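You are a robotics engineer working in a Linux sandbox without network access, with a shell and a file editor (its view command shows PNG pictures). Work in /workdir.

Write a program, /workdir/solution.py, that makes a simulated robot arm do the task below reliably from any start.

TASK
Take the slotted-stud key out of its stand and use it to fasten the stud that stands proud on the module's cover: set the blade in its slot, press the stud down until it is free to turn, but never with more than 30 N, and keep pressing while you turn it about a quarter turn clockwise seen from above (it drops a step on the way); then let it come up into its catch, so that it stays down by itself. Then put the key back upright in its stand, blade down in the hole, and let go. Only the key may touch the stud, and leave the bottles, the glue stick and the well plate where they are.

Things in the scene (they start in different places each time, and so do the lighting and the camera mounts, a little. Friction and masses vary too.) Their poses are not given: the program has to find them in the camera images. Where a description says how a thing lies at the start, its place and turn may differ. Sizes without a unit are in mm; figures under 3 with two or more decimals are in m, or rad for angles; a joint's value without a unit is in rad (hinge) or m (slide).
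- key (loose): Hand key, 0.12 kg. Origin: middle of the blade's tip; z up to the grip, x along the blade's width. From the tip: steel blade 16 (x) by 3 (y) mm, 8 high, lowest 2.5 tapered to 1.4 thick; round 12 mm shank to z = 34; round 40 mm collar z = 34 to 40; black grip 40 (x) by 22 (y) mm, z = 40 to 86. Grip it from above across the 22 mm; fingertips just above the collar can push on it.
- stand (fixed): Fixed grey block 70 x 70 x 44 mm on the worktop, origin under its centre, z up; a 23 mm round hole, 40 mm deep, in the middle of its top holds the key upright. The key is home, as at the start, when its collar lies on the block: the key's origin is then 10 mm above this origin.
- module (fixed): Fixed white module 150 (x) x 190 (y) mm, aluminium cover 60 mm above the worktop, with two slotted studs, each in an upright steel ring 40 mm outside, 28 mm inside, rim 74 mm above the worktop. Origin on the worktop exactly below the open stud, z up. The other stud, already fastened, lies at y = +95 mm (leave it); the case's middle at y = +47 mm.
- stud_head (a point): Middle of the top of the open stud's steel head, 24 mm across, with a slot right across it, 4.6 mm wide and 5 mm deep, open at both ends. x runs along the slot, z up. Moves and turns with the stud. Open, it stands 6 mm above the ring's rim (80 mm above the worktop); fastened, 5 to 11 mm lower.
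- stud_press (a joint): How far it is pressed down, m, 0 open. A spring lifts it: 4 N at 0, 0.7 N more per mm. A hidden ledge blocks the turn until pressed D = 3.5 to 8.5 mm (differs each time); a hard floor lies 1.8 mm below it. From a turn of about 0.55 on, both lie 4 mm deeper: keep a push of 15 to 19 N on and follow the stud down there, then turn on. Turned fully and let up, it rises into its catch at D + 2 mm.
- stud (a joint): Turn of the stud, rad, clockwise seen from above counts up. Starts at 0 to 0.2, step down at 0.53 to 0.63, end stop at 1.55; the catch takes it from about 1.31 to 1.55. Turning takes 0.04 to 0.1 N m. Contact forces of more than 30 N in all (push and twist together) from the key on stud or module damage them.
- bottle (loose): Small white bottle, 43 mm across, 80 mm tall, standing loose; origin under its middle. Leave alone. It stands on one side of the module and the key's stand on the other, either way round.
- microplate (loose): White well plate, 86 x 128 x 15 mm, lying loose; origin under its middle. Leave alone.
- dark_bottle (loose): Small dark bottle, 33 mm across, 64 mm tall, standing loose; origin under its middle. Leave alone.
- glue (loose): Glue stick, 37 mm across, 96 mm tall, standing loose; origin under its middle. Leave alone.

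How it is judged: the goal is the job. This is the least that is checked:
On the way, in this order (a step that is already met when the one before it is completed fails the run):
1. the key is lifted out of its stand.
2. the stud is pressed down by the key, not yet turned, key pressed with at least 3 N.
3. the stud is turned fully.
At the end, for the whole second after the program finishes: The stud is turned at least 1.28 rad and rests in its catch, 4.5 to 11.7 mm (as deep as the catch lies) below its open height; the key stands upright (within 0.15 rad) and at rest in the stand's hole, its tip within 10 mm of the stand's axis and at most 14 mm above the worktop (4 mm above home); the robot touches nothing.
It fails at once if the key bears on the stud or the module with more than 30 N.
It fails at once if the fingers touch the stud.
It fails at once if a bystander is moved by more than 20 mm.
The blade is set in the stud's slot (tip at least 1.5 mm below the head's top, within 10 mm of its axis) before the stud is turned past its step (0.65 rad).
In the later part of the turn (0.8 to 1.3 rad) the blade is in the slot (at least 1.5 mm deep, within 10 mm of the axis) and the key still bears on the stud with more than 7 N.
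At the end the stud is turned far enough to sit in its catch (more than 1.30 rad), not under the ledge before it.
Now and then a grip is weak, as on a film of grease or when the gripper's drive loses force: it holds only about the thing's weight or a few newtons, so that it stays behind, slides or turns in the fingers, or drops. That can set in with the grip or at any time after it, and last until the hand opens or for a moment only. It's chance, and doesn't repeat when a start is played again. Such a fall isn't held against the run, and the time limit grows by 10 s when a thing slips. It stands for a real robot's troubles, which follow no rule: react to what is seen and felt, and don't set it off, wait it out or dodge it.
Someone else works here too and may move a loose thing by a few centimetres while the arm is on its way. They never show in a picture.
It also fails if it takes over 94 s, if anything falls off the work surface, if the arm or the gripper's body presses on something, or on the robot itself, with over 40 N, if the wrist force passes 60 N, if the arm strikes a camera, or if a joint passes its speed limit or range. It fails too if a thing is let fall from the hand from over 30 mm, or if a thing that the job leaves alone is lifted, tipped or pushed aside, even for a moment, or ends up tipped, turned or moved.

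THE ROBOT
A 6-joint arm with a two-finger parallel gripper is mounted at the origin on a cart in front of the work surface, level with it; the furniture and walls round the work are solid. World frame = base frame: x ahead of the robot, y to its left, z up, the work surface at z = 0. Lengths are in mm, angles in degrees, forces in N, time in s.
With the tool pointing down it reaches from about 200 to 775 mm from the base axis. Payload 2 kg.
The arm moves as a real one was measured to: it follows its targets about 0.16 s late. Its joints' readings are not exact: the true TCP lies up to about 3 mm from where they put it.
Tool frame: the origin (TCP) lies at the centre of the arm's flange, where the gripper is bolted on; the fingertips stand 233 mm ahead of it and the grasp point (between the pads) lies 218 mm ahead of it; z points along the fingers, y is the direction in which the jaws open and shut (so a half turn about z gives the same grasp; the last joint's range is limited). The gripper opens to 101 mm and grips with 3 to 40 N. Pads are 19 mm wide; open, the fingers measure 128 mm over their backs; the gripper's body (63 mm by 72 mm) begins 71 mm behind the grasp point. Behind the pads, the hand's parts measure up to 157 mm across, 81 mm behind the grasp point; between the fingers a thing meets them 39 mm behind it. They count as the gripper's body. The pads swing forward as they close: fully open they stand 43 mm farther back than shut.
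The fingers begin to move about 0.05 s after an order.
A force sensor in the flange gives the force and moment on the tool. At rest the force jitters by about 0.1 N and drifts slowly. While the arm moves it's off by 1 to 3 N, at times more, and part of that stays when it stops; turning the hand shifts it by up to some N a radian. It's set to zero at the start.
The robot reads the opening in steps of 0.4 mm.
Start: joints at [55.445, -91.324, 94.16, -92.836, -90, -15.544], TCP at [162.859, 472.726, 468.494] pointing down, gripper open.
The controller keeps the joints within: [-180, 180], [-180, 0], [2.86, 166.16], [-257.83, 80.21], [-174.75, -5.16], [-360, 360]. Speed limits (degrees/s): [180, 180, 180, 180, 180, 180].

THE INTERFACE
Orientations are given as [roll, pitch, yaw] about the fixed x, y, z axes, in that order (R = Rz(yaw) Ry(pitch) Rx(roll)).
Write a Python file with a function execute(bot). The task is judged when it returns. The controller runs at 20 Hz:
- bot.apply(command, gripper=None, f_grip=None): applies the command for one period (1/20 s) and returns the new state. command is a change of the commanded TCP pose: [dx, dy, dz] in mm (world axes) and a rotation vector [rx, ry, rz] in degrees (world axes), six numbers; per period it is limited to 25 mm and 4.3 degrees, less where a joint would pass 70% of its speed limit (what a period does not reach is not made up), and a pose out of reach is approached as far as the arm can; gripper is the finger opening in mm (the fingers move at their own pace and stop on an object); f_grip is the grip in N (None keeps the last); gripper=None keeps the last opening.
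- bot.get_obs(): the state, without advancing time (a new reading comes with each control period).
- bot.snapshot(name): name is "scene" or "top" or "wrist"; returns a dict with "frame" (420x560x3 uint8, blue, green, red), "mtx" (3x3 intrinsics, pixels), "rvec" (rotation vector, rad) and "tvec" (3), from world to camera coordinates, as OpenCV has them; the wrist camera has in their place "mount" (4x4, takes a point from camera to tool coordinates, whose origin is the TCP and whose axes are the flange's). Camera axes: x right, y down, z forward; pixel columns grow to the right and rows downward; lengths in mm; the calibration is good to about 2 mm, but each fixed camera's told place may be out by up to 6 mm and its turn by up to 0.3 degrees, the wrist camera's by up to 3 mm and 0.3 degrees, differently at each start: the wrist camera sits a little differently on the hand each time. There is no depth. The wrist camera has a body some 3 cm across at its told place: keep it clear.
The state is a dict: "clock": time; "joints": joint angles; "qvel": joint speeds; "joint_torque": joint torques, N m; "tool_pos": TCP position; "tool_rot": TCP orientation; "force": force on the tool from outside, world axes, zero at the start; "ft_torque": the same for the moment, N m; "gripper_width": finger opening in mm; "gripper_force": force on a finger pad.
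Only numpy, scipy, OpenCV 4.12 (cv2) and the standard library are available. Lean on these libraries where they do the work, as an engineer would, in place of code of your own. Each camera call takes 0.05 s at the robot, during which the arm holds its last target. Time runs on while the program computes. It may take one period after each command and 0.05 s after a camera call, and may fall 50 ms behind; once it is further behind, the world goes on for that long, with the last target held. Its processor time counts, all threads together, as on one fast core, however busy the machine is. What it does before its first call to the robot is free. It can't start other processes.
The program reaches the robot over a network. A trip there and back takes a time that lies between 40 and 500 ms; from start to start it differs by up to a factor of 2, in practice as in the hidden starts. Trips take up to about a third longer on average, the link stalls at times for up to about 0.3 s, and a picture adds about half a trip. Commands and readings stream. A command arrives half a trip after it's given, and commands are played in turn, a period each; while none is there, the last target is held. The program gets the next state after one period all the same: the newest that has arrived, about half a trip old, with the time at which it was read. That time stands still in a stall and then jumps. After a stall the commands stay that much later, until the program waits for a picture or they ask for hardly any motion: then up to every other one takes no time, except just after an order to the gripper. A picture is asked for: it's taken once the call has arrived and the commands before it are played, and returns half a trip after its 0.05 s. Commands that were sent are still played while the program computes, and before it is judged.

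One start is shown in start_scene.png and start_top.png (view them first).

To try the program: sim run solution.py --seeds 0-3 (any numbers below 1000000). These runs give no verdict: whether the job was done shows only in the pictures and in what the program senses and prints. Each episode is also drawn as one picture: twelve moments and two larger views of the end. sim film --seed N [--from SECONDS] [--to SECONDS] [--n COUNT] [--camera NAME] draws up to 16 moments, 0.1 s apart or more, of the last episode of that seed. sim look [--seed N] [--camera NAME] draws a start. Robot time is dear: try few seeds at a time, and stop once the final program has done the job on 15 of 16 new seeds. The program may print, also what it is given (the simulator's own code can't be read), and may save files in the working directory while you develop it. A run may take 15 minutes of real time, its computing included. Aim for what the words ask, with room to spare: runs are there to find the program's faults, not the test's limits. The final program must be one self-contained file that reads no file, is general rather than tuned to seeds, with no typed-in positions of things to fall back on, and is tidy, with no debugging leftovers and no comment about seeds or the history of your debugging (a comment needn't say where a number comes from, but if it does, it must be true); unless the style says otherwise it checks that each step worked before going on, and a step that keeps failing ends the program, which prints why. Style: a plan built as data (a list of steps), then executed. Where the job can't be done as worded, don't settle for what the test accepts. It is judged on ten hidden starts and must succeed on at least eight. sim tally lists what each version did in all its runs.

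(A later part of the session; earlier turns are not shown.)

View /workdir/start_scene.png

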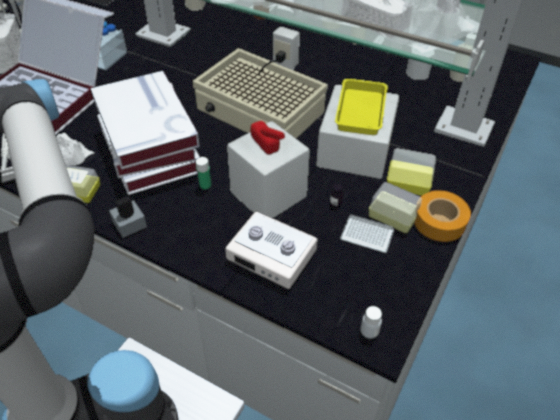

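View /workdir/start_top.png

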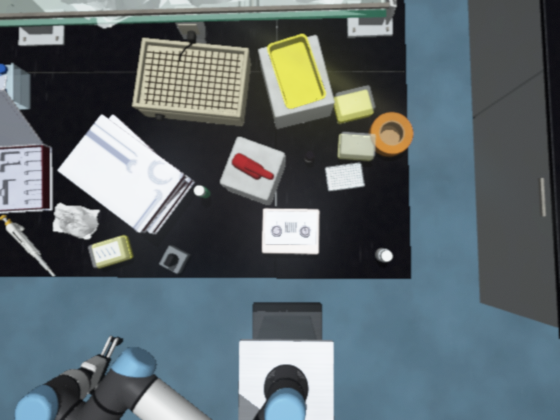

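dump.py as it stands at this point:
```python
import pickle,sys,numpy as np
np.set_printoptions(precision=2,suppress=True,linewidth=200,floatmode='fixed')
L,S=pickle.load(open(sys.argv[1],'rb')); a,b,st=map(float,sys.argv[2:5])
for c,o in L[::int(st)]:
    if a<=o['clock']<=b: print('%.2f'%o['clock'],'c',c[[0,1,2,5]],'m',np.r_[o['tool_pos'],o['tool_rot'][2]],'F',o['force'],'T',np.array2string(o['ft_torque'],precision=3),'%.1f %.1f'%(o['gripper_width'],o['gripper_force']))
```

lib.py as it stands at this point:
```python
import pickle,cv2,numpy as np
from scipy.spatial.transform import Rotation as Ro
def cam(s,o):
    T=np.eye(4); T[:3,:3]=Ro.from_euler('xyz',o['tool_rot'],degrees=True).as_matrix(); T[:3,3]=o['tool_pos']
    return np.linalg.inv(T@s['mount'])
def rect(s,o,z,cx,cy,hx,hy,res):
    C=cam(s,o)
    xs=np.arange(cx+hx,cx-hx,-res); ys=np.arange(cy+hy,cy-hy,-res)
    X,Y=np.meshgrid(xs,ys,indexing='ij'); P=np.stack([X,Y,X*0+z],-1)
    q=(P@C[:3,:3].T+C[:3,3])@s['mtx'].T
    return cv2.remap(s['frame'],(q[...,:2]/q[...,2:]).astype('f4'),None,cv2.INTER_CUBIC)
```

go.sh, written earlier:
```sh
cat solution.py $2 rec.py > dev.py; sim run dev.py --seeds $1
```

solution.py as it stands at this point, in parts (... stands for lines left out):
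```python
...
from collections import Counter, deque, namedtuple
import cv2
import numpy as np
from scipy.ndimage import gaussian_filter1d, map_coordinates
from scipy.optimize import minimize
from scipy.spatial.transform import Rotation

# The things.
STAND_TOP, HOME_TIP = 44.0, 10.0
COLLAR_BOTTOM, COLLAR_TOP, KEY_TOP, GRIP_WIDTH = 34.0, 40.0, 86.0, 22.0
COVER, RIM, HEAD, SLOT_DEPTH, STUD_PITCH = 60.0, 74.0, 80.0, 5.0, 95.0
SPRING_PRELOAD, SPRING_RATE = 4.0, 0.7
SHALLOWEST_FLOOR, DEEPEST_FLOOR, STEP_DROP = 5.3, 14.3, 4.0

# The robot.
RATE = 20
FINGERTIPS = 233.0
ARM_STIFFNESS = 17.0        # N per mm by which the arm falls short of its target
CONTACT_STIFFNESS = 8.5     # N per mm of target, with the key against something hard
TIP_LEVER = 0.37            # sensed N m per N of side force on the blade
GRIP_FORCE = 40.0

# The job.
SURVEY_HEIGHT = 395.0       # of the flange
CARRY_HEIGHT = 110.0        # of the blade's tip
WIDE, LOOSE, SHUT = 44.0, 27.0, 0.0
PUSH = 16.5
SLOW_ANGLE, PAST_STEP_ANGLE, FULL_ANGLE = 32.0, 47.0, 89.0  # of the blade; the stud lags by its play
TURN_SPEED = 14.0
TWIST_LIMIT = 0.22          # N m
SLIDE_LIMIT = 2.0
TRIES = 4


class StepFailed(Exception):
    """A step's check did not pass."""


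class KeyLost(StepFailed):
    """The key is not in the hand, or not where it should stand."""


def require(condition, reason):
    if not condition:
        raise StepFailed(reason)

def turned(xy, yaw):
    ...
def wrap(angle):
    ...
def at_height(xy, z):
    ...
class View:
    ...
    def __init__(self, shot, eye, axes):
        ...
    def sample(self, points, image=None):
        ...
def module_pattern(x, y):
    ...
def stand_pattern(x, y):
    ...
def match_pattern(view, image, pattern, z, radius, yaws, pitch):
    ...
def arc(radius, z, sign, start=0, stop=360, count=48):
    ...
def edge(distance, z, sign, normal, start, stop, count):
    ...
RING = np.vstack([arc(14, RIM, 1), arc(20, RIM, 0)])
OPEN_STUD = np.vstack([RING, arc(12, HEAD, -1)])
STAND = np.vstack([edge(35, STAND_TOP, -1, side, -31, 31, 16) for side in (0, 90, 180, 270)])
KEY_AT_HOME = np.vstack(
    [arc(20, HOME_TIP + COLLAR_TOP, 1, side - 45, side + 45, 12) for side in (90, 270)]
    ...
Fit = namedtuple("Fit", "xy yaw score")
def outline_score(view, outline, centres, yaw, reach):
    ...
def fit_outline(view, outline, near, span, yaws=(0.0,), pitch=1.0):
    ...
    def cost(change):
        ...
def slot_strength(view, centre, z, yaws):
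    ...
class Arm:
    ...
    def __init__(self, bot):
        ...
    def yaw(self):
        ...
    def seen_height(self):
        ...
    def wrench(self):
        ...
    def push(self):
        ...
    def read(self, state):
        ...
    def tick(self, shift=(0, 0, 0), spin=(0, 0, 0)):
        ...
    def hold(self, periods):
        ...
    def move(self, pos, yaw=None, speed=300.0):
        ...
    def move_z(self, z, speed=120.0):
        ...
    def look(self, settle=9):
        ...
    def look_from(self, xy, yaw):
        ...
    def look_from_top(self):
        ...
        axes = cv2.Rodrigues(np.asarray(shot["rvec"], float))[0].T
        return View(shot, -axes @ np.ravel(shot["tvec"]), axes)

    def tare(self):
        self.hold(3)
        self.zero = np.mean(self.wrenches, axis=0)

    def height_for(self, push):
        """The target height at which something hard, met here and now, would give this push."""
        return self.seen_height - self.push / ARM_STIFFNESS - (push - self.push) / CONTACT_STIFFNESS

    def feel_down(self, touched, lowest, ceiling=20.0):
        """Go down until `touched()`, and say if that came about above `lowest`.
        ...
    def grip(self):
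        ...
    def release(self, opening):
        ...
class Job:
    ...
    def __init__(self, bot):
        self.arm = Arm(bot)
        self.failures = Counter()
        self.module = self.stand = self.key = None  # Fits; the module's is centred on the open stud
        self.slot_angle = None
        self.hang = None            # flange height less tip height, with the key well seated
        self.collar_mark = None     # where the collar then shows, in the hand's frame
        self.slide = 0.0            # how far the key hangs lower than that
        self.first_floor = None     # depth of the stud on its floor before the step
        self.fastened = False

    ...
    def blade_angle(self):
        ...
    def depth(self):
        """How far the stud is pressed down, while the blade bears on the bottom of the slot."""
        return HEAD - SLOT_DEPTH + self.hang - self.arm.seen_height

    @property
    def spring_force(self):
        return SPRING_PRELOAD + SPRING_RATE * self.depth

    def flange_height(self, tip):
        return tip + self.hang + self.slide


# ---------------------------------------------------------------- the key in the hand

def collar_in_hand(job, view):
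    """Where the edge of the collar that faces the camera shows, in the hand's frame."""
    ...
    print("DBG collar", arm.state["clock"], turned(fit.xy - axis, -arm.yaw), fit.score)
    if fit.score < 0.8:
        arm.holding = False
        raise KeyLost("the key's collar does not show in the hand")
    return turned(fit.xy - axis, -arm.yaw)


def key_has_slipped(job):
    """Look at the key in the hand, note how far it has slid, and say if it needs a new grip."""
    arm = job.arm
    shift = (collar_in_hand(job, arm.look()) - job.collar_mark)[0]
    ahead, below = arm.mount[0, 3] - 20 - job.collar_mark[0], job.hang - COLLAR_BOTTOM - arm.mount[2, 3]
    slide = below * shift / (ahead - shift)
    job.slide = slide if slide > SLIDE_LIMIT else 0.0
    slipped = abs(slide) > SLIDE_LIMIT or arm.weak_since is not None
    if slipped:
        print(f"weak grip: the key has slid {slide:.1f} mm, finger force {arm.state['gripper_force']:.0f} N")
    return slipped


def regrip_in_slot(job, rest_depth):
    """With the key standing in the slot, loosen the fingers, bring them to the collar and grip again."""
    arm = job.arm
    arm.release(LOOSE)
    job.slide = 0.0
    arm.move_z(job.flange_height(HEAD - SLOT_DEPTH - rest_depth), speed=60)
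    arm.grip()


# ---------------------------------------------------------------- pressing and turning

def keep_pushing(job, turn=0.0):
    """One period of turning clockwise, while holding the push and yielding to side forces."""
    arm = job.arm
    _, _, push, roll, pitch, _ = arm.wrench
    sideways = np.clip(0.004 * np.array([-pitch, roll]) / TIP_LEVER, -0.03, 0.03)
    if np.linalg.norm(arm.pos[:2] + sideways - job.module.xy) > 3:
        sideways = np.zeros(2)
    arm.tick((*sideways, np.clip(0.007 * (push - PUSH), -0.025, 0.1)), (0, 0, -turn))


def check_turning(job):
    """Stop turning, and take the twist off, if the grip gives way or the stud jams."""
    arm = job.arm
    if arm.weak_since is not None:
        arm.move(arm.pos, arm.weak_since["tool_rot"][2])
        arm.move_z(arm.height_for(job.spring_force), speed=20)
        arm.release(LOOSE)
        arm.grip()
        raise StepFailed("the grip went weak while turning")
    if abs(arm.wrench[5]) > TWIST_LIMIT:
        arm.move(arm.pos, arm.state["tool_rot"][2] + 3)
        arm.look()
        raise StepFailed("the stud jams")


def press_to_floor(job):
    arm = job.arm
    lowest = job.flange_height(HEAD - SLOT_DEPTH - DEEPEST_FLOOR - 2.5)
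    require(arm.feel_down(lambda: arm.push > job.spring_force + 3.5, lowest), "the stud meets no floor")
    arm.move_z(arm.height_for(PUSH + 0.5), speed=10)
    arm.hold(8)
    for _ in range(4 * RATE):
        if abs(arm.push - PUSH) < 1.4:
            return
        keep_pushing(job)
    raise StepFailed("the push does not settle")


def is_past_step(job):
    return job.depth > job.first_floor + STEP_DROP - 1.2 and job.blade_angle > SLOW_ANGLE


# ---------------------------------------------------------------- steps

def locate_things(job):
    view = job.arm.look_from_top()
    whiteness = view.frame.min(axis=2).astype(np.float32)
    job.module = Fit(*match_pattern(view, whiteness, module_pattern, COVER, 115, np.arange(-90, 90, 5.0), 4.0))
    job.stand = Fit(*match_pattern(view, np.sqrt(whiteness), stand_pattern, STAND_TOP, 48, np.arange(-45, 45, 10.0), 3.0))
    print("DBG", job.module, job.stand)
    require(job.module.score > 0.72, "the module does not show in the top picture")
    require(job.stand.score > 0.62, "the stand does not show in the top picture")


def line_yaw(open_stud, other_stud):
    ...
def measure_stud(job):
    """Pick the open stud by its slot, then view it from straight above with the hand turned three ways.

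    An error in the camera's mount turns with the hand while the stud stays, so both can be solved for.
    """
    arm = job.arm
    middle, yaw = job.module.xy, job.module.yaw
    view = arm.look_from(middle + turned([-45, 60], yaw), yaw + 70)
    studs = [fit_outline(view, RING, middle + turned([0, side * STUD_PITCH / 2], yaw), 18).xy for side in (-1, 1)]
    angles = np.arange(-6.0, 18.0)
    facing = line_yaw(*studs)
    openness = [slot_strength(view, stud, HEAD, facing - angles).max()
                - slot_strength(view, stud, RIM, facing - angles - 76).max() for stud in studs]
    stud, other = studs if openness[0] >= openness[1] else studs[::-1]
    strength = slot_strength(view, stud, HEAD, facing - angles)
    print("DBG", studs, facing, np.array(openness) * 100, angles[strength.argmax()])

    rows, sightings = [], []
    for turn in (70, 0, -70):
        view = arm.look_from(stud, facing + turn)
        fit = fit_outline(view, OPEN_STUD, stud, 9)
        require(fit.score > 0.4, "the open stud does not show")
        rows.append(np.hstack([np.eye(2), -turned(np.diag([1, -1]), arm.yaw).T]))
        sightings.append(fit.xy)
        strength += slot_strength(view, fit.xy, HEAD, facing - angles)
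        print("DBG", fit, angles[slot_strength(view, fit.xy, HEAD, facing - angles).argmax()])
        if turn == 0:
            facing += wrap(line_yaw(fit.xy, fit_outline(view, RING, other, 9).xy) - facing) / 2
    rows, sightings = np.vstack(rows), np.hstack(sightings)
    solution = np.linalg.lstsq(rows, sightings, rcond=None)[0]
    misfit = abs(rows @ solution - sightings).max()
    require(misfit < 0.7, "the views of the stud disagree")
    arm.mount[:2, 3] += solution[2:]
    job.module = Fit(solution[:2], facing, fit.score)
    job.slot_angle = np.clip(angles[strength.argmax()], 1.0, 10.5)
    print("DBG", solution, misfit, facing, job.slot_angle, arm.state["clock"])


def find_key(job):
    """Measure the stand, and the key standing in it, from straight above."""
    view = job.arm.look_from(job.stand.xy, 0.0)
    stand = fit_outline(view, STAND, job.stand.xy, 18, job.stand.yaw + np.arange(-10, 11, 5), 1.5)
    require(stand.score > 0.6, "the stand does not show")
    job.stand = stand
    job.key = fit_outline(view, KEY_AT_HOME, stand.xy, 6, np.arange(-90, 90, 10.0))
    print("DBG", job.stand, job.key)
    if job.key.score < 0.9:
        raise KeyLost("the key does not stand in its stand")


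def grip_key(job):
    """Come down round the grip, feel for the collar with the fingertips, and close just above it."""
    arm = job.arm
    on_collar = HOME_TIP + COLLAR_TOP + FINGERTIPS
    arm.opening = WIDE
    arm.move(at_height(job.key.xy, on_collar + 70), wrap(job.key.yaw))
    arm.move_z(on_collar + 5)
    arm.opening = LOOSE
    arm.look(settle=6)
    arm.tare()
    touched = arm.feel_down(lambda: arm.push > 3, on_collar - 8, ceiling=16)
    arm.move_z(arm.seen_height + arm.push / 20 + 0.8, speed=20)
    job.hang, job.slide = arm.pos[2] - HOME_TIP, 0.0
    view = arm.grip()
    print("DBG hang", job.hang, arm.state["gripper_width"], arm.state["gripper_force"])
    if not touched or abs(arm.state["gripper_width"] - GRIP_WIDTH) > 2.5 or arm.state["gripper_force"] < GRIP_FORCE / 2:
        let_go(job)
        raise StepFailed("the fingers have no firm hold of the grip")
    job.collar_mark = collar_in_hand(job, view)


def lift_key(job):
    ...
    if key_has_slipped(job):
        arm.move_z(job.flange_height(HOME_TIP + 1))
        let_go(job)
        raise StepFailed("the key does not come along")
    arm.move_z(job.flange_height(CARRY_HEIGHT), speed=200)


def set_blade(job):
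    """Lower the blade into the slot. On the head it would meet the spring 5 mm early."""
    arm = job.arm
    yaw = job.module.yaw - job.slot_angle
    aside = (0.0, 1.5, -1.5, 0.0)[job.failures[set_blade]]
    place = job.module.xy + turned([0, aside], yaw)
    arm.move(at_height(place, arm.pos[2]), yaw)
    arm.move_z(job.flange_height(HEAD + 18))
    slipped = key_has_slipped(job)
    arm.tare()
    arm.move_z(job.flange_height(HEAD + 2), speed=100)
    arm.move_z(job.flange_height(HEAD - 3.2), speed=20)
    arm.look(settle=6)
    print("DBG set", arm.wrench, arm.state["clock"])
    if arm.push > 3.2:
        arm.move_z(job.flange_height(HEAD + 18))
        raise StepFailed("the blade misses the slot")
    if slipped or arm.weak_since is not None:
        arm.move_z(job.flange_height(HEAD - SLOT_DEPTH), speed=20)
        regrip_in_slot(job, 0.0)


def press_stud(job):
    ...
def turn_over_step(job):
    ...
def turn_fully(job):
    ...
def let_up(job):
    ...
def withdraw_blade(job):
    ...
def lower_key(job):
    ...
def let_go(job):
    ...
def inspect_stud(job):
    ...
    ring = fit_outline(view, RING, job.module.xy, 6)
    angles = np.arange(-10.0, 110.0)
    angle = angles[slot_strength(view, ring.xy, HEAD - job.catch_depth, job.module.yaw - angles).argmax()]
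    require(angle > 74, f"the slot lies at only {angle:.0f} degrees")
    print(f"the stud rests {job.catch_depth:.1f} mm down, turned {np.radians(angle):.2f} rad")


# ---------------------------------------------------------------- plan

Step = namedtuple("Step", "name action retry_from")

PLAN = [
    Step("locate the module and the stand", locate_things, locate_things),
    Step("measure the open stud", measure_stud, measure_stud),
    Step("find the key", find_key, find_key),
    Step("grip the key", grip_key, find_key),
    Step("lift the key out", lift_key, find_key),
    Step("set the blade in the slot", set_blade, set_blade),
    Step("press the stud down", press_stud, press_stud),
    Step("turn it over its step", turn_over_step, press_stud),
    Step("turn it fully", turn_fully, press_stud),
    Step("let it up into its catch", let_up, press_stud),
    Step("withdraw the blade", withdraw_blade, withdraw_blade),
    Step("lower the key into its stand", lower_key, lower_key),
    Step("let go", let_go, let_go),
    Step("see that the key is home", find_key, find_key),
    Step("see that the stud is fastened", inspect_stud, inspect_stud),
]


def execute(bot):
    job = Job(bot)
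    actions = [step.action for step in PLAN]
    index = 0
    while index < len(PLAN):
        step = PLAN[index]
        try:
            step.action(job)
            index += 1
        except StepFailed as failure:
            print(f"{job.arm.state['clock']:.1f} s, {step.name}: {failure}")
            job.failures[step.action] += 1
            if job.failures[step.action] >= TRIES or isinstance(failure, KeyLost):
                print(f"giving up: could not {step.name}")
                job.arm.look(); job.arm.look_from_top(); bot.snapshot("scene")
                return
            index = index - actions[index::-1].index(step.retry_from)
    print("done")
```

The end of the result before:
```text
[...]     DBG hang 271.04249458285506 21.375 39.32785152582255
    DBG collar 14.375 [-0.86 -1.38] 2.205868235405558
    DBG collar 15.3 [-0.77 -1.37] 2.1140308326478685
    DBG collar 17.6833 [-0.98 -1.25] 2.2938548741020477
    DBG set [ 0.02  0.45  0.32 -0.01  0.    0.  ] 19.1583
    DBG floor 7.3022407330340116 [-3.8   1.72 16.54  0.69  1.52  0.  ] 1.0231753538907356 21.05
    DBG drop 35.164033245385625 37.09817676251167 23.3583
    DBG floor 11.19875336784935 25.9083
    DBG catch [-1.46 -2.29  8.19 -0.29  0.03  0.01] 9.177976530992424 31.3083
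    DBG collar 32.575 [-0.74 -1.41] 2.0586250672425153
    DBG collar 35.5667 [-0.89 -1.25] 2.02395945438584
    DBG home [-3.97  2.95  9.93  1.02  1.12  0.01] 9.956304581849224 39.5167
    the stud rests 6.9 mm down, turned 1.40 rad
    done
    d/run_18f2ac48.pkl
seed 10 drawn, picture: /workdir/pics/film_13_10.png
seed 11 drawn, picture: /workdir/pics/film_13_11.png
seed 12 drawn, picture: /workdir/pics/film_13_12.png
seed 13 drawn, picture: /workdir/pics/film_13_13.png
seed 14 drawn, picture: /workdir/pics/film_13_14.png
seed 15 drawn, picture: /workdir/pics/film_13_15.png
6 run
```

```bash
cd /workdir; cat > pk.py <<'E'
import pickle,sys,numpy as np
np.set_printoptions(precision=2,suppress=True,linewidth=200)
for f in sys.argv[1:]:
    L,S=pickle.load(open('d/run_%s.pkl'%f,'rb')); F=np.array([o['force'] for c,o in L]); i=np.linalg.norm(F,axis=1).argmax(); j=F[:,2].argmax()
    print(f,'maxF',L[i][1]['clock'],F[i],'maxFz',L[j][1]['clock'],F[j],'min grip',min([o['gripper_force'] for c,o in L if 17<o['clock']<36]))
E
python3 pk.py 16d5f4bc 0e2e83b9 ab2fc183 fa508b6b ecac0433 18f2ac48; python3 dump.py d/run_ab2fc183.pkl 25.5 30 4; python3 dump.py d/run_18f2ac48.pkl 35.5 41 3;  python3 dump.py d/run_18f2ac48.pkl 11.5 14.5 2;python3 -c "
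from lib import *
a=[]
for f,st in (('16d5f4bc',(467.9,-107.8)),('0e2e83b9',(481.4,-44)),('fa508b6b',(521,-75.3)),('ecac0433',(521,-53)),('18f2ac48',(531,-117.5))):
  L,S=pickle.load(open('d/run_%s.pkl'%f,'rb')); a.append(rect(S[-1][1],S[-1][2],72,*st,24,24,.15))
cv2.imwrite('m.png',np.hstack(a))"
```

View /workdir/m.png

```text
16d5f4bc maxF 14.4667 [-6.56  8.21 21.76] maxFz 14.4667 [-6.56  8.21 21.76] min grip 36.212472366169095
0e2e83b9 maxF 14.05 [-10.98  -1.61  19.36] maxFz 14.05 [-10.98  -1.61  19.36] min grip 35.39716150145978
ab2fc183 maxF 14.0583 [-10.01  -3.59  21.72] maxFz 14.0583 [-10.01  -3.59  21.72] min grip 36.19958584033611
fa508b6b maxF 14.4417 [-9.96 -0.59 25.21] maxFz 14.4417 [-9.96 -0.59 25.21] min grip 35.62391042243689
ecac0433 maxF 14.4167 [-7.59  9.63 23.57] maxFz 14.4167 [-7.59  9.63 23.57] min grip 35.81297264434397
18f2ac48 maxF 39.6667 [-9.98  8.45 28.76] maxFz 39.6667 [-9.98  8.45 28.76] min grip 39.331466159492265
25.56 c [544.50  -9.79 333.99 -47.34] m [544.63  -9.83 335.22 -45.25] F [-1.01  1.95 14.72] T [-0.047  0.681  0.073] 21.4 39.5
25.76 c [544.48  -9.79 333.93 -49.14] m [544.60  -9.82 335.11 -47.00] F [-0.37  1.53 13.41] T [-0.045  0.419  0.113] 21.4 39.3
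25.95 c [544.47  -9.79 333.33 -49.50] m [544.59  -9.85 334.91 -48.69] F [ 0.67  1.41 10.70] T [-0.281  0.091  0.081] 21.4 38.6
26.17 c [544.47  -9.79 332.80 -49.50] m [544.59  -9.87 334.37 -49.42] F [ 1.21  0.92 11.43] T [-0.241  0.161  0.058] 21.4 38.7
26.37 c [544.47  -9.79 332.34 -49.50] m [544.59  -9.87 333.88 -49.49] F [ 0.71  0.93 11.53] T [-0.228  0.190  0.060] 21.4 38.7
26.57 c [544.47  -9.79 331.91 -49.50] m [544.59  -9.87 333.42 -49.50] F [ 0.56  0.84 11.87] T [-0.237  0.219  0.060] 21.4 38.8
26.77 c [544.47  -9.79 331.51 -49.50] m [544.59  -9.87 332.99 -49.50] F [ 0.80  0.99 12.64] T [-0.250  0.260  0.074] 21.4 38.9
26.97 c [544.47  -9.79 331.12 -49.50] m [544.59  -9.86 332.61 -49.50] F [ 0.44  1.10 12.71] T [-0.234  0.296  0.071] 21.4 38.9
27.16 c [544.47  -9.79 330.74 -49.50] m [544.59  -9.86 332.25 -49.50] F [ 0.42  1.49 12.99] T [-0.252  0.318  0.081] 21.4 39.0
27.35 c [544.47  -9.79 330.40 -49.50] m [544.59  -9.87 331.92 -49.50] F [ 0.50  1.60 12.84] T [-0.247  0.355  0.082] 21.4 39.1
27.57 c [544.47  -9.79 330.10 -49.50] m [544.59  -9.86 331.60 -49.50] F [-0.06  1.56 14.50] T [-0.192  0.512  0.087] 21.4 39.4
27.76 c [544.47  -9.79 330.10 -49.50] m [544.59  -9.86 331.47 -49.50] F [-0.99  1.63 16.70] T [-0.119  0.735  0.078] 21.4 39.9
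27.95 c [544.47  -9.79 330.10 -49.50] m [544.58  -9.85 331.43 -49.50] F [-0.87  1.89 16.82] T [-0.124  0.789  0.083] 21.4 40.0
28.16 c [544.47  -9.79 330.10 -49.50] m [544.58  -9.85 331.44 -49.50] F [-0.95  1.81 17.21] T [-0.119  0.794  0.074] 21.4 40.0
28.36 c [544.47  -9.79 330.11 -49.50] m [544.58  -9.85 331.44 -49.50] F [-0.87  1.80 16.93] T [-0.107  0.793  0.086] 21.4 40.0
28.56 c [544.47  -9.79 330.10 -49.50] m [544.58  -9.85 331.45 -49.50] F [-0.85  1.88 16.96] T [-0.120  0.786  0.086] 21.4 40.0
28.76 c [544.47  -9.79 330.11 -49.50] m [544.58  -9.85 331.45 -49.50] F [-0.94  1.77 17.15] T [-0.133  0.802  0.092] 21.4 40.0
28.95 c [544.47  -9.79 330.11 -49.50] m [544.58  -9.85 331.45 -49.50] F [-0.82  1.76 16.85] T [-0.126  0.772  0.070] 21.4 40.0
29.08 c [544.47  -9.79 330.10 -49.50] m [544.58  -9.85 331.45 -49.50] F [-1.02  1.98 16.92] T [-0.101  0.788  0.074] 21.4 40.0
29.36 c [544.47  -9.79 330.10 -49.50] m [544.58  -9.85 331.45 -49.50] F [-0.76  1.74 17.13] T [-0.117  0.804  0.065] 21.4 40.0
29.56 c [544.47  -9.79 330.11 -49.50] m [544.58  -9.85 331.45 -49.50] F [-1.02  1.89 17.01] T [-0.142  0.810  0.081] 21.4 40.0
29.77 c [544.47  -9.79 330.10 -49.50] m [544.58  -9.85 331.45 -49.50] F [-0.90  1.75 16.98] T [-0.130  0.793  0.082] 21.4 40.0
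29.95 c [544.47  -9.79 330.11 -49.50] m [544.58  -9.85 331.44 -49.50] F [-0.80  1.78 16.97] T [-0.125  0.798  0.092] 21.4 40.0
35.62 c [ 413.11 -237.59  335.04   30.48] m [ 413.09 -237.58  335.05   30.48] F [ 1.01 -0.56  0.15] T [ 0.047  0.014 -0.026] 21.4 39.5
35.76 c [ 413.11 -237.59  333.85   30.48] m [ 413.09 -237.58  334.98   30.48] F [ 1.09 -0.48  0.05] T [ 0.048  0.023 -0.033] 21.4 39.5
35.91 c [ 413.11 -237.59  323.17   30.48] m [ 413.11 -237.60  334.06   30.48] F [ 0.80 -0.60  0.33] T [ 0.057  0.018 -0.007] 21.4 39.5
36.07 c [ 413.11 -237.59  316.04   30.48] m [ 413.14 -237.62  326.19   30.48] F [ 0.87 -0.42 -0.31] T [ 0.032  0.004 -0.029] 21.4 39.5
36.20 c [ 413.11 -237.59  317.54   30.48] m [ 413.09 -237.58  319.05   30.47] F [ 0.46 -0.85 -0.50] T [ 0.046  0.007 -0.035] 21.4 39.5
36.20 c [ 413.11 -237.59  316.04   30.48] m [ 413.09 -237.58  319.05   30.47] F [ 0.46 -0.85 -0.50] T [ 0.046  0.007 -0.035] 21.4 39.5
36.52 c [ 413.11 -237.59  315.46   30.48] m [ 413.09 -237.58  317.43   30.48] F [ 0.18 -1.15  0.46] T [ 0.059 -0.009 -0.017] 21.4 39.5
36.67 c [ 413.11 -237.59  314.25   30.48] m [ 413.09 -237.58  316.94   30.48] F [ 0.42 -1.37  0.41] T [ 0.058 -0.009 -0.022] 21.4 39.5
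36.82 c [ 413.11 -237.59  313.25   30.48] m [ 413.09 -237.58  315.89   30.48] F [ 0.50 -0.89  0.14] T [ 0.061  0.008 -0.034] 21.4 39.5
36.97 c [ 413.11 -237.59  312.12   30.48] m [ 413.09 -237.58  314.67   30.48] F [ 0.27 -0.95 -0.10] T [ 0.041 -0.002 -0.030] 21.4 39.5
37.12 c [ 413.11 -237.59  310.95   30.48] m [ 413.09 -237.58  313.63   30.47] F [ 0.50 -0.91 -0.04] T [ 0.041  0.007 -0.045] 21.4 39.5
37.26 c [ 413.11 -237.59  309.87   30.48] m [ 413.09 -237.58  312.61   30.48] F [ 0.96 -1.07 -0.09] T [ 0.044 -0.008 -0.035] 21.4 39.5
37.41 c [ 413.11 -237.59  308.55   30.48] m [ 413.09 -237.58  311.44   30.48] F [ 0.88 -0.93 -0.02] T [ 0.062  0.016 -0.032] 21.4 39.5
37.56 c [ 413.11 -237.59  303.77   30.48] m [ 413.09 -237.58  310.36   30.48] F [ 1.22 -0.64 -0.17] T [ 0.060  0.020 -0.037] 21.4 39.5
37.71 c [ 413.11 -237.59  294.20   30.48] m [ 413.10 -237.57  309.17   30.48] F [ 1.12 -1.25  0.03] T [ 0.051  0.006 -0.039] 21.4 39.5
37.86 c [ 413.11 -237.59  286.23   30.48] m [ 413.11 -237.59  306.10   30.48] F [ 0.73 -1.45  0.28] T [ 0.063  0.008 -0.058] 21.4 39.5
38.02 c [ 413.11 -237.59  283.04   30.48] m [ 413.13 -237.61  298.44   30.48] F [ 1.20 -1.80 -0.53] T [ 0.024  0.002 -0.033] 21.4 39.5
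38.17 c [ 413.11 -237.59  284.54   30.48] m [ 413.10 -237.59  289.89   30.48] F [ 0.15 -0.80 -0.20] T [ 0.056  0.025 -0.039] 21.4 39.5
38.32 c [ 413.11 -237.59  285.04   30.48] m [ 413.08 -237.58  284.75   30.47] F [ 0.72 -1.06  0.02] T [ 0.048  0.003 -0.045] 21.4 39.5
38.47 c [ 413.11 -237.59  283.54   30.48] m [ 413.08 -237.56  284.15   30.48] F [ 0.86 -0.77 -0.34] T [ 0.058 -0.002 -0.037] 21.4 39.5
38.62 c [ 413.11 -237.59  283.10   30.48] m [ 413.10 -237.59  284.90   30.48] F [ 0.53 -0.69 -0.06] T [ 0.037  0.004 -0.033] 21.4 39.5
38.76 c [ 413.11 -237.59  282.78   30.48] m [ 413.09 -237.57  284.12   30.48] F [ 0.81 -0.38 -0.10] T [ 0.048 -0.005 -0.005] 21.4 39.5
38.91 c [ 413.11 -237.59  281.65   30.48] m [ 413.08 -237.57  283.14   30.48] F [ 0.64 -0.54 -0.67] T [ 0.048  0.009 -0.033] 21.4 39.5
39.07 c [ 413.11 -237.59  281.39   30.48] m [ 413.09 -237.58  282.92   30.48] F [ 0.88 -0.79 -0.44] T [ 0.044  0.030 -0.013] 21.4 39.5
39.22 c [ 413.11 -237.59  280.77   30.48] m [ 413.09 -237.57  282.09   30.48] F [ 0.74 -0.60 -0.29] T [ 0.048  0.006 -0.033] 21.4 39.5
39.36 c [ 413.11 -237.59  279.91   30.48] m [ 413.08 -237.57  281.43   30.48] F [ 0.37 -0.83 -0.40] T [ 0.045 -0.001 -0.030] 21.4 39.5
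39.52 c [ 413.11 -237.59  279.61   30.48] m [ 413.08 -237.55  281.00   30.48] F [-3.97  3.44 13.16] T [ 1.420  1.503 -0.014] 21.4 42.6
39.67 c [ 413.11 -237.59  279.61   30.48] m [ 413.05 -237.46  280.89   30.49] F [-9.98  8.45 28.76] T [ 3.152  3.437 -0.018] 21.4 46.0
39.80 c [ 413.11 -237.59  279.61   30.48] m [ 413.09 -237.56  279.84   30.48] F [ 0.75 -0.79  1.10] T [ 0.067  0.027 -0.026] 34.5 0.0
39.97 c [ 413.11 -237.59  283.73   30.48] m [ 413.10 -237.59  279.62   30.48] F [ 0.92 -0.92  1.04] T [ 0.044  0.012 -0.030] 43.9 0.0
40.12 c [ 413.11 -237.59  300.21   30.48] m [ 413.08 -237.58  280.29   30.48] F [ 0.82 -0.93  0.70] T [ 0.065  0.016 -0.030] 43.9 0.0
40.26 c [ 413.11 -237.59  327.69   30.48] m [ 413.10 -237.60  287.22   30.47] F [ 0.13  0.22 -0.53] T [ 0.033  0.022 -0.037] 43.9 0.0
40.42 c [ 413.11 -237.59  356.54   30.48] m [ 413.23 -237.74  306.82   30.47] F [ 1.41 -0.93 -0.48] T [ 0.042  0.017 -0.031] 43.9 0.0
40.57 c [ 413.11 -237.59  381.26   30.48] m [ 413.37 -237.87  333.51   30.48] F [ 1.18 -1.45  0.57] T [ 0.028  0.038 -0.040] 43.9 0.0
40.72 c [ 413.11 -237.59  393.63   30.48] m [ 413.40 -237.88  361.35   30.48] F [ 0.43  0.26 -0.03] T [ 0.051  0.010 -0.046] 43.9 0.0
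40.86 c [ 408.46 -237.92  395.00   28.84] m [ 413.29 -237.77  381.63   30.48] F [ 0.74 -0.93  1.96] T [ 0.036  0.020 -0.037] 43.9 0.0
11.56 c [ 412.20 -234.61  290.53   30.48] m [ 412.30 -234.72  318.79   30.47] F [ 1.23 -0.19  1.66] T [ 0.044  0.011 -0.032] 43.9 0.0
11.67 c [ 412.20 -234.61  288.00   30.48] m [ 412.29 -234.71  306.82   30.48] F [ 0.25 -1.20  0.83] T [ 0.038  0.028 -0.041] 43.9 0.0
11.77 c [ 412.20 -234.61  288.00   30.48] m [ 412.25 -234.67  297.92   30.48] F [ 0.93 -1.48  0.90] T [ 0.022  0.034 -0.057] 43.9 0.0
11.87 c [ 412.20 -234.61  288.00   30.48] m [ 412.20 -234.63  292.07   30.47] F [ 0.66 -1.31  0.60] T [ 0.060  0.017 -0.038] 43.9 0.0
11.97 c [ 412.20 -234.61  288.00   30.48] m [ 412.19 -234.62  289.28   30.47] F [ 0.36 -1.03  0.81] T [ 0.064  0.012 -0.015] 32.6 0.0
12.29 c [ 412.20 -234.61  288.00   30.48] m [ 412.20 -234.62  288.02   30.48] F [ 0.29 -1.25  0.92] T [ 0.052  0.007 -0.041] 27.0 0.0
12.38 c [ 412.20 -234.61  287.50   30.48] m [ 412.20 -234.62  288.00   30.48] F [ 0.62 -1.25  1.10] T [ 0.058  0.021 -0.030] 27.0 0.0
12.49 c [ 412.20 -234.61  286.50   30.48] m [ 412.20 -234.62  287.89   30.48] F [ 0.53 -1.09  1.07] T [ 0.041 -0.013 -0.038] 27.0 0.0
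12.59 c [ 412.20 -234.61  285.83   30.48] m [ 412.20 -234.62  287.29   30.48] F [ 0.56 -1.10  1.33] T [ 0.065  0.003 -0.034] 27.0 0.0
12.69 c [ 412.20 -234.61  285.08   30.48] m [ 412.20 -234.61  286.48   30.48] F [ 0.73 -1.45  0.89] T [ 0.045  0.001 -0.041] 27.0 0.0
12.78 c [ 412.20 -234.61  284.24   30.48] m [ 412.20 -234.62  285.82   30.48] F [ 1.06 -0.90  0.72] T [ 0.050  0.025 -0.043] 27.0 0.0
12.88 c [ 412.20 -234.61  283.56   30.48] m [ 412.20 -234.61  285.10   30.48] F [ 0.83 -1.21  0.60] T [ 0.061  0.008 -0.045] 27.0 0.0
12.99 c [ 412.20 -234.61  282.83   30.48] m [ 412.20 -234.61  284.31   30.48] F [ 0.86 -1.29  0.77] T [ 0.048  0.012 -0.057] 27.0 0.0
13.09 c [ 412.20 -234.61  282.06   30.48] m [ 412.20 -234.62  283.59   30.48] F [ 0.84 -1.13  1.17] T [ 0.051  0.022 -0.037] 27.0 0.0
13.19 c [ 412.20 -234.61  281.34   30.48] m [ 412.20 -234.62  282.85   30.48] F [ 0.74 -1.29  1.37] T [ 0.055  0.006 -0.040] 27.0 0.0
13.29 c [ 412.20 -234.61  280.67   30.48] m [ 412.20 -234.62  282.11   30.48] F [ 0.94 -1.17  0.56] T [ 0.049  0.024 -0.050] 27.0 0.0
13.38 c [ 412.20 -234.61  279.90   30.48] m [ 412.19 -234.62  281.44   30.47] F [ 0.56 -1.32  0.34] T [ 0.075  0.018 -0.019] 27.0 0.0
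13.47 c [ 412.20 -234.61  279.17   30.48] m [ 412.20 -234.62  280.77   30.48] F [ 0.80 -0.84  0.78] T [ 0.039  0.012 -0.025] 27.0 0.0
13.58 c [ 412.20 -234.61  278.44   30.48] m [ 412.20 -234.63  280.05   30.48] F [-1.99  1.31  9.13] T [ 0.791  0.840 -0.035] 27.0 4.3
13.69 c [ 412.20 -234.61  279.31   30.48] m [ 412.20 -234.58  279.89   30.48] F [-6.93  5.64 23.07] T [ 2.247  2.501 -0.015] 27.0 11.2
13.79 c [ 412.20 -234.61  280.75   30.48] m [ 412.17 -234.53  279.86   30.48] F [-8.26  6.72 25.43] T [ 2.633  2.946 -0.023] 27.0 12.5
13.89 c [ 412.20 -234.61  281.04   30.48] m [ 412.17 -234.53  280.09   30.48] F [-1.90  0.84  6.25] T [ 0.726  0.830 -0.013] 27.0 2.9
13.99 c [ 412.20 -234.61  281.04   30.48] m [ 412.19 -234.59  280.50   30.48] F [-1.32  1.59  9.79] T [ 0.749  0.597 -0.009] 24.0 5.5
14.07 c [ 412.20 -234.61  281.04   30.48] m [ 412.24 -234.64  281.05   30.48] F [ 1.32 -1.37  0.96] T [-0.134 -0.243 -0.033] 21.4 39.4
14.19 c [ 412.20 -234.61  281.04   30.48] m [ 412.23 -234.64  281.07   30.48] F [ 0.88 -1.40  0.55] T [-0.115 -0.162 -0.024] 21.4 39.3
14.43 c [ 412.20 -234.61  282.29   30.48] m [ 412.22 -234.64  281.08   30.47] F [ 1.03 -1.24  0.22] T [-0.086 -0.139 -0.017] 21.4 39.3
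```

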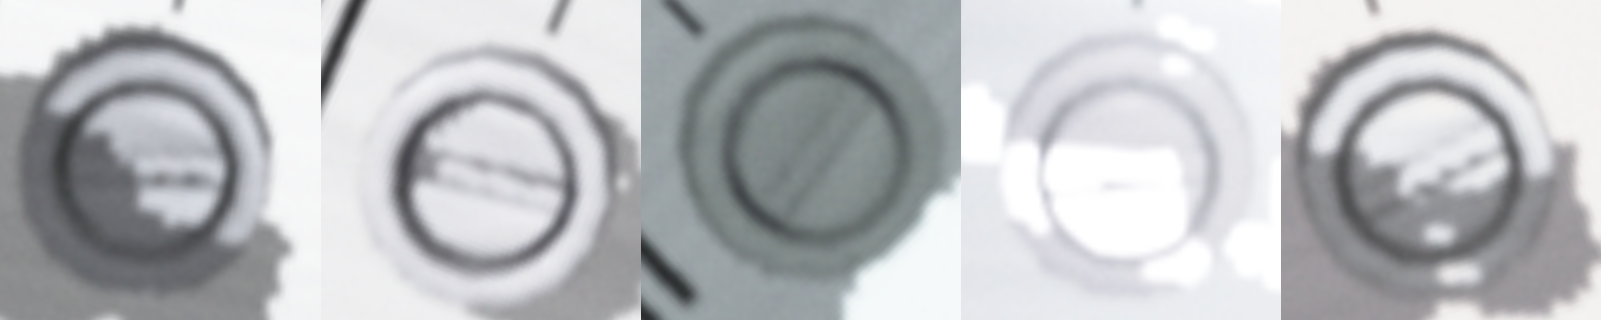

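```bash
cd /workdir; python3 - <<'E'
s=open('solution.py').read()
def R(a,b):
    global s
    assert s.count(a)==1,a
    s=s.replace(a,b)
def between(a,b,new):
    global s
    i=s.index(a); j=s.index(b,i) if b else len(s); s=s[:i]+new+s[j:]
R("ARM_STIFFNESS = 17.0 ","ARM_STIFFNESS = 15.0 ")
R("CONTACT_STIFFNESS = 8.5     # N per mm of target, with the key against something hard","FLOOR_STIFFNESS = 8.5       # N per mm of target, with the stud pressed on its floor")
R("SLIDE_LIMIT = 2.0","SLIDE_LIMIT = 2.5")
between("    def height_for(","    def grip(",'''    def height_for(self, push, stiffness):
        """The target height at which a contact this stiff, met here and now, would give this push."""
        return self.seen_height - self.push / ARM_STIFFNESS - (push - self.push) / stiffness

    def feel_down(self, touched, lowest, ceiling, stiffness=ARM_STIFFNESS):
        """Go down until `touched()`, and say if that came about above `lowest`.

        The target never leads the last reading by more than would give the force `ceiling`,
        so the force stays bounded however late the readings are.
        """
        for _ in range(10 * RATE):
            if touched():
                return True
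            if self.seen_height < lowest:
                break
            self.tick((0, 0, np.clip(self.height_for(ceiling, stiffness) - self.pos[2], -0.5, 0)))
        return False

''')
R("""        self.fastened = False
""","""        self.catch_depth = None     # depth at which it rests, once it is fastened
""")
R("return HEAD - SLOT_DEPTH + self.hang - self.arm.seen_height","return self.flange_height(SLOT_BOTTOM) - self.arm.seen_height")
R("COVER, RIM, HEAD, SLOT_DEPTH, STUD_PITCH = 60.0, 74.0, 80.0, 5.0, 95.0","COVER, RIM, HEAD, SLOT_BOTTOM, STUD_PITCH = 60.0, 74.0, 80.0, 75.0, 95.0")
between("def key_has_slipped(","# ---------------------------------------------------------------- steps",'''def key_has_slipped(job):
    """Look at the key in the hand, note how far it has slid, and say if it needs a new grip."""
    arm = job.arm
    shift = (collar_in_hand(job, arm.look()) - job.collar_mark)[0]
    # The camera sees the collar at a slant, so a collar that hangs lower shows nearer to it.
    aside = arm.mount[0, 3] - 20 - job.collar_mark[0]
    below = job.hang - COLLAR_BOTTOM - arm.mount[2, 3]
    job.slide = max(below * shift / (aside - shift), 0.0)
    slipped = job.slide > SLIDE_LIMIT or arm.weak_since is not None
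    if slipped:
        print(f"weak grip: the key has slid {job.slide:.1f} mm, finger force {arm.state['gripper_force']:.0f} N")
    return slipped


def regrip_in_slot(job, tip):
    """With the key standing in the slot, loosen the fingers, bring them to the collar and grip again."""
    arm = job.arm
    arm.move_z(job.flange_height(tip), speed=30)
    arm.hold(4)
    arm.release(LOOSE)
    job.slide = 0.0
    arm.move_z(job.flange_height(tip), speed=60)
    job.collar_mark = collar_in_hand(job, arm.grip())


# ---------------------------------------------------------------- pressing and turning

def keep_pushing(job, turn=0.0):
    """One period of turning clockwise, while holding the push and yielding to side forces."""
    arm = job.arm
    check_grip(job)
    _, _, push, roll, pitch, twist = arm.wrench
    if turn and abs(twist) > TWIST_LIMIT:
        arm.move(arm.pos, arm.state["tool_rot"][2] + 3)
        arm.look()
        raise StepFailed("the stud jams")
    sideways = np.clip(0.004 * np.array([-pitch, roll]) / TIP_LEVER, -0.03, 0.03)
    if np.linalg.norm(arm.pos[:2] + sideways - job.module.xy) > 3:
        sideways = np.zeros(2)
    arm.tick((*sideways, np.clip(0.007 * (push - PUSH), -0.025, 0.1)), (0, 0, -turn))


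def check_grip(job):
    """If the fingers' force has failed, turn back to where it did, ease off and grip again."""
    arm = job.arm
    if arm.weak_since is not None:
        tip = SLOT_BOTTOM - job.depth + 1.5
        arm.move(at_height(arm.pos[:2], job.flange_height(tip)), arm.weak_since["tool_rot"][2], speed=10)
        regrip_in_slot(job, tip)
        raise StepFailed("the grip went weak")


def press_to_floor(job):
    """Press until the force rises above the spring's, then settle at the working push."""
    arm = job.arm
    lowest = job.flange_height(SLOT_BOTTOM - DEEPEST_FLOOR - 3)
    found = arm.feel_down(lambda: arm.push > min(job.spring_force + 3.5, PUSH) or arm.weak_since is not None,
                          lowest, 19.5, FLOOR_STIFFNESS)
    check_grip(job)
    require(found, "the stud meets no floor")
    arm.move_z(arm.height_for(PUSH, FLOOR_STIFFNESS), speed=10)
    arm.hold(8)
    for _ in range(4 * RATE):
        if abs(arm.push - PUSH) < 1.4:
            return
        keep_pushing(job)
    raise StepFailed("the push does not settle")


def is_past_step(job):
    return job.depth > job.first_floor + STEP_DROP - 1.5 and job.blade_angle > SLOW_ANGLE


''')
R('''    middle, yaw = job.module.xy, job.module.yaw
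    view = arm.look_from(middle + turned([-45, 60], yaw), yaw + 70)''','''    middle, yaw = job.module.xy, job.module.yaw
    twist = job.vary(measure_stud, 0, 20, -15, 35)
    view = arm.look_from(middle + turned([-45, 60], yaw), yaw + 70 + twist)''')
R("arm.look_from(stud, facing + turn)","arm.look_from(stud, facing + turn + twist)")
R("misfit < 0.7","misfit < 0.5")
R('''    def flange_height(self, tip):
        return tip + self.hang + self.slide
''','''    @property
    def seen_blade_angle(self):
        return self.module.yaw - self.arm.state["tool_rot"][2]

    def flange_height(self, tip):
        return tip + self.hang + self.slide

    def vary(self, action, *choices):
        """A different choice each time the step has failed."""
        return choices[self.failures[action] % len(choices)]
''')
R("view = job.arm.look_from(job.stand.xy, 0.0)","view = job.arm.look_from(job.stand.xy + job.vary(find_key, (0, 0), (35, 0), (0, 35), (0, -35)), 0.0)")
R('''    if job.key.score < 0.9:
        raise KeyLost("the key does not stand in its stand")''','''    require(job.key.score > 0.8, "the key does not stand in its stand")''')
R("arm.move_z(on_collar + 5)","arm.move_z(on_collar + 2)")
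R("on_collar - 8, ceiling=16)","on_collar - 8, 15)")
between("def set_blade(","# ---------------------------------------------------------------- plan",'''def blade_enters_slot(job):
    """Lower the blade most of the way into the slot. On the head it would already meet the spring."""
    job.arm.move_z(job.flange_height(SLOT_BOTTOM + 1.8), speed=20)
    job.arm.look(settle=6)
    print("DBG set", job.arm.wrench, job.arm.state["clock"])
    return job.arm.push < 3.2


def set_blade(job):
    arm = job.arm
    yaw = job.module.yaw - job.slot_angle
    place = job.module.xy + turned([0, job.vary(set_blade, 0, 1.5, -1.5, 0)], yaw)
    arm.move(at_height(place, arm.pos[2]), yaw)
    arm.move_z(job.flange_height(HEAD + 22))
    slipped = key_has_slipped(job)
    arm.tare()
    arm.move_z(job.flange_height(HEAD + 2), speed=100)
    entered = blade_enters_slot(job)
    if slipped or arm.weak_since is not None:
        regrip_in_slot(job, SLOT_BOTTOM if entered else SLOT_BOTTOM + 1.8)
        entered = blade_enters_slot(job)
    if not entered:
        arm.move_z(job.flange_height(HEAD + 22))
        raise StepFailed("the blade misses the slot")


def press_stud(job):
    if job.first_floor is None:
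        job.arm.move_z(job.flange_height(SLOT_BOTTOM - SHALLOWEST_FLOOR + 1), speed=15)
    press_to_floor(job)
    if job.first_floor is None:
        job.first_floor = job.depth
    print("DBG floor", job.depth, job.arm.wrench, job.arm.seen_height - job.arm.pos[2], job.arm.state["clock"])


def turn_over_step(job):
    """Turn until the floor falls away, slowly where that can happen, and follow the stud down."""
    while not is_past_step(job):
        while job.arm.push > 0.4 * PUSH + 0.6 * job.spring_force:
            require(job.seen_blade_angle < PAST_STEP_ANGLE, "the stud does not drop at its step")
            allowed = max(SLOW_ANGLE, job.seen_blade_angle + 2.5) - job.blade_angle
            keep_pushing(job, np.clip(allowed, 0, TURN_SPEED / RATE))
        print("DBG drop", job.seen_blade_angle, job.blade_angle, job.arm.state["clock"])
        press_to_floor(job)
        print("DBG floor", job.depth, job.arm.push, job.arm.state["clock"])


def turn_fully(job):
    """Turn to the middle of the catch, short of the end stop."""
    goal = FULL_ANGLE + job.vary(let_up, 0, 3, 5, 5)
    for _ in range(10 * RATE):
        if job.seen_blade_angle > goal - 0.5:
            break
        keep_pushing(job, np.clip(goal - job.blade_angle, 0, TURN_SPEED / RATE))
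    require(job.seen_blade_angle > goal - 0.5, "the hand does not complete the turn")
    require(job.arm.push > job.spring_force - 2, "the key no longer bears on the stud")


def let_up(job):
    """Under the ledge the stud can follow the key up by 1.8 mm only, into its catch by 3.8 mm."""
    arm = job.arm
    floor = job.depth - GIVE
    arm.move(at_height((arm.pos[:2] + job.module.xy) / 2, job.flange_height(SLOT_BOTTOM - floor + 2.6)), speed=8)
    arm.look(settle=7)
    print("DBG catch", arm.wrench, job.spring_force, arm.state["clock"])
    check_grip(job)
    require(arm.push > 3, "the stud does not rise into its catch")
    job.catch_depth = floor - 3.8


def withdraw_blade(job):
    """Lift the blade a little, see that the key has come along, and lift it clear."""
    arm = job.arm
    resting = SLOT_BOTTOM - job.catch_depth
    arm.move(at_height(job.module.xy, job.flange_height(resting + 1)), speed=15)
    arm.move_z(job.flange_height(resting + 7), speed=40)
    if key_has_slipped(job):
        regrip_in_slot(job, resting)
        raise StepFailed("the key does not come along")
    arm.move_z(job.flange_height(CARRY_HEIGHT), speed=200)


def lower_key(job):
    """Bring the key over the stand and lower it until its collar lies on the block."""
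    arm = job.arm
    yaw = wrap(job.key.yaw)
    arm.move(at_height(job.stand.xy + turned([job.vary(lower_key, 0, 5, -5, 0), 0], yaw), arm.pos[2]), yaw)
    arm.move_z(job.flange_height(STAND_TOP + 25), speed=200)
    key_has_slipped(job)
    arm.tare()
    arm.move_z(job.flange_height(STAND_TOP + 2))
    if arm.feel_down(lambda: arm.push > 5, job.flange_height(STAND_TOP - 2), 25):
        arm.move_z(job.flange_height(STAND_TOP + 25))
        raise StepFailed("the blade misses the stand's hole")
    arm.move_z(job.flange_height(HOME_TIP + 2 + job.slide / 5), speed=80)
    arm.feel_down(lambda: arm.push > 3, job.flange_height(HOME_TIP - 1.5), 12)
    print("DBG home", arm.wrench, arm.seen_height - job.hang, arm.state["clock"])


def let_go(job):
    job.arm.release(WIDE)
    job.arm.move_z(SURVEY_HEIGHT, speed=200)


def inspect_stud(job):
    """See that the slot has been left lying the fastened way."""
    module = job.module
    view = job.arm.look_from(module.xy + turned([45, 0], module.yaw), module.yaw + job.vary(inspect_stud, 50, -50, 0))
    ring = fit_outline(view, RING, module.xy, 6)
    angles = np.arange(-10.0, 110.0)
    angle = np.radians(angles[slot_strength(view, ring.xy, HEAD - job.catch_depth, module.yaw - angles).argmax()])
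    require(1.3 < angle < 1.56, f"the slot seems to lie at {angle:.2f} rad")
    print(f"the stud rests {job.catch_depth:.1f} mm down, turned {angle:.2f} rad")


''')
R("TIP_LEVER = 0.37 ","GIVE = 0.6                  # by which hand, key and floor yield under the working push\nTIP_LEVER = 0.37 ")
between('Step = namedtuple("Step"',None,'''Step = namedtuple("Step", "name action retry_from")

PLAN = [
    Step("locate the module and the stand", locate_things, locate_things),
    Step("measure the open stud", measure_stud, measure_stud),
    Step("find the key", find_key, find_key),
    Step("grip the key", grip_key, find_key),
    Step("lift the key out", lift_key, find_key),
    Step("set the blade in the slot", set_blade, set_blade),
    Step("press the stud down", press_stud, press_stud),
    Step("turn the stud over its step", turn_over_step, press_stud),
    Step("turn the stud fully", turn_fully, press_stud),
    Step("let the stud up into its catch", let_up, press_stud),
    Step("withdraw the blade", withdraw_blade, withdraw_blade),
    Step("lower the key into its stand", lower_key, lower_key),
    Step("let go", let_go, let_go),
    Step("see that the key is home", find_key, find_key),
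    Step("see that the stud is fastened", inspect_stud, inspect_stud),
]


def resume_point(job, index, failure):
    """The index of the step to go on from after the one at `index` has failed."""
    if isinstance(failure, KeyLost):
        # It may have slid back into its stand: look there, before or after the work on the stud.
        looks = [i for i, step in enumerate(PLAN) if step.action is find_key]
        return looks[0] if job.catch_depth is None else looks[-1]
    return max(i for i, step in enumerate(PLAN[:index + 1]) if step.action is PLAN[index].retry_from)


def execute(bot):
    job = Job(bot)
    index = 0
    while index < len(PLAN):
        step = PLAN[index]
        try:
            step.action(job)
            index += 1
        except StepFailed as failure:
            print(f"{job.arm.state['clock']:.1f} s, trying to {step.name}: {failure}")
            job.failures[step.action] += 1
            if job.failures[step.action] >= TRIES:
                print(f"giving up: could not {step.name}")
                return
            if isinstance(failure, KeyLost):
                let_go(job)
            index = resume_point(job, index, failure)
    print("done: the stud is fastened and the key is home")
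''')
R('"""The key is not in the hand, or not where it should stand."""','"""The key is no longer in the hand."""')
open('solution.py','w').write(s)
E
cat > inj.py <<'E'

class Inj:
    """dev only: fault injection by altering gripper orders"""
    def __init__(s,b,faults): s.b=b; s.f=faults; s.left=0; s.weak=False; s.step=None; s.n=0; s.seen=Counter()
    def get_obs(s): return s.b.get_obs()
    def snapshot(s,n): return s.b.snapshot(n)
    def apply(s,c,gripper=None,f_grip=None):
        s.n+=1
        for f in list(s.f):
            if f[0]==s.step and s.n==f[1]:
                s.f.remove(f); print('INJECT',f,s.get_obs()['clock'])
                if f[2]=='weak': s.weak=True
                else: s.left=f[2]
        if gripper: s.weak=False; s.left=0
        if s.weak: f_grip=3
        if s.left>0: s.left-=1; gripper=23.5
        return s.b.apply(c,gripper=gripper,f_grip=f_grip)
_ex0=execute
def execute(bot):
    b=Inj(bot,list(FAULTS))
    for i,st in enumerate(PLAN):
        class Nm(Step):
            @property
            def action(self):
                if b.step!=self[1].__name__: b.step=self[1].__name__; b.n=0
                return self[1]
        PLAN[i]=Nm(*st)
    _ex0(b)
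E
(echo "FAULTS=[('lift_key',1,30),('set_blade',10,'weak'),('turn_over_step',25,'weak'),('turn_fully',30,'weak'),('withdraw_blade',1,40)]"; cat inj.py) > i1.py; sh go.sh 12 i1.py
```

```text
seed 12: ran (68.06 s, 0.22 s of it while the program computed)
  peaks (forces smoothed over 0.04 s; joint_speed as a share of its limit): {'wrist_N': 17.41, 'joint_speed': 0.49}
  printed:
    DBG Fit(xy=array([556.,  40.]), yaw=-15.0, score=0.90199643) Fit(xy=array([487., 331.]), yaw=-15.0, score=0.92399436)
    DBG [array([546.36,  -9.92]), array([566.52,  83.87])] -12.133705752219164 [ 1.16 -1.28] 2.0
    DBG Fit(xy=array([544.6 ,  -9.04]), yaw=0.0, score=1.484769217539033) 2.0
    DBG Fit(xy=array([545.46,  -9.24]), yaw=0.0, score=1.5001654450612532) 3.0
    DBG Fit(xy=array([545.79, -10.31]), yaw=0.0, score=1.5140390642823642) 3.0
    DBG [544.92  -9.89  -0.49   0.76] 0.10341607889245097 -12.248703092438618 2.0 8.125
    DBG Fit(xy=array([483.73, 327.45]), yaw=-9.854353314267087, score=2.157574684850876) Fit(xy=array([481.88, 326.89]), yaw=32.79810496526661, score=1.9622934650380728)
    DBG hang 271.45448230980463 21.375 36.333562812263835
    DBG collar 14.6417 [-2.09 -1.72] 2.5653314724307767
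    INJECT ('lift_key', 1, 30) 14.6417
    DBG collar 15.5917 [ 4.42 -0.46] 2.4794180033714737
    weak grip: the key has slid 18.9 mm, finger force 0 N
    16.8 s, trying to lift the key out: the key does not come along
    DBG Fit(xy=array([483.55, 327.42]), yaw=-10.061790988290738, score=2.215927056819472) Fit(xy=array([481.48, 326.64]), yaw=33.50568011734008, score=2.0072473501071895)
    DBG hang 271.3965247954225 21.375 36.08553381875083
    DBG collar 22.775 [-1.69 -1.52] 2.549519409734988
    DBG collar 23.75 [-1.72 -1.57] 2.516012054710856
    INJECT ('set_blade', 10, 'weak') 24.9417
    DBG collar 26.7083 [-1.32 -1.38] 2.734629377515205
    weak grip: the key has slid 1.0 mm, finger force 3 N
    DBG set [ 0.21 -0.04  0.06 -0.    0.   -0.  ] 28.2333
    DBG collar 29.7583 [-1.47 -1.65] 2.6303849645286523
    DBG set [ 0.05 -0.01 -0.57 -0.02  0.01  0.  ] 30.375
    DBG floor 9.946883406306881 [-3.69  0.43 16.54  0.34  1.41 -0.03] 1.0967498375296714 33.4167
    INJECT ('turn_over_step', 25, 'weak') 34.625
    DBG drop 17.330401186587817 20.89999999999999 34.775
    DBG collar 36.7083 [-1.23 -1.4 ] 2.601453092183658
    36.7 s, trying to turn the stud over its step: the grip went weak
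    DBG floor 10.93683601552192 [-1.25  0.26 15.38  0.2   0.71 -0.  ] 1.1470785179042196 38.2167
    DBG drop 34.73439540889861 36.786119491668835 39.9667
    DBG floor 14.81615349584149 15.208300307336183 42.4167
    INJECT ('turn_fully', 30, 'weak') 43.8583
    DBG collar 45.7833 [-1.11 -1.19] 2.653064265450274
    45.8 s, trying to turn the stud fully: the grip went weak
    DBG floor 14.864411712590368 [-0.84  0.72 15.62  0.31  0.7   0.03] 1.156848271575484 47.475
    DBG catch [ 0.83 -0.32 10.18  0.22  0.45  0.07] 11.648622874492787 51.6667
    INJECT ('withdraw_blade', 1, 40) 51.6667
    DBG collar 52.9833 [ 0.9  -1.36] 2.6178090029638184
    weak grip: the key has slid 5.5 mm, finger force 0 N
    DBG collar 54.2917 [-0.87 -1.06] 2.63270137732558
    54.3 s, trying to withdraw the blade: the key does not come along
    DBG collar 55.3917 [-0.82 -1.48] 2.629364432857257
    DBG collar 58.825 [-0.84 -1.34] 2.2604772697218465
    DBG home [-1.03 -0.5   3.64 -0.12  0.4  -0.03] 11.663967868161137 61.7333
    DBG Fit(xy=array([483.49, 327.34]), yaw=-10.098269785224305, score=2.216054769503585) Fit(xy=array([483.77, 327.49]), yaw=34.536858168691246, score=2.003979043693781)
    the stud rests 10.5 mm down, turned 1.41 rad
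    done: the stud is fastened and the key is home
    d/run_a7a126c6.pkl
seed 12 drawn, picture: /workdir/pics/film_14_12.png
1 run
```

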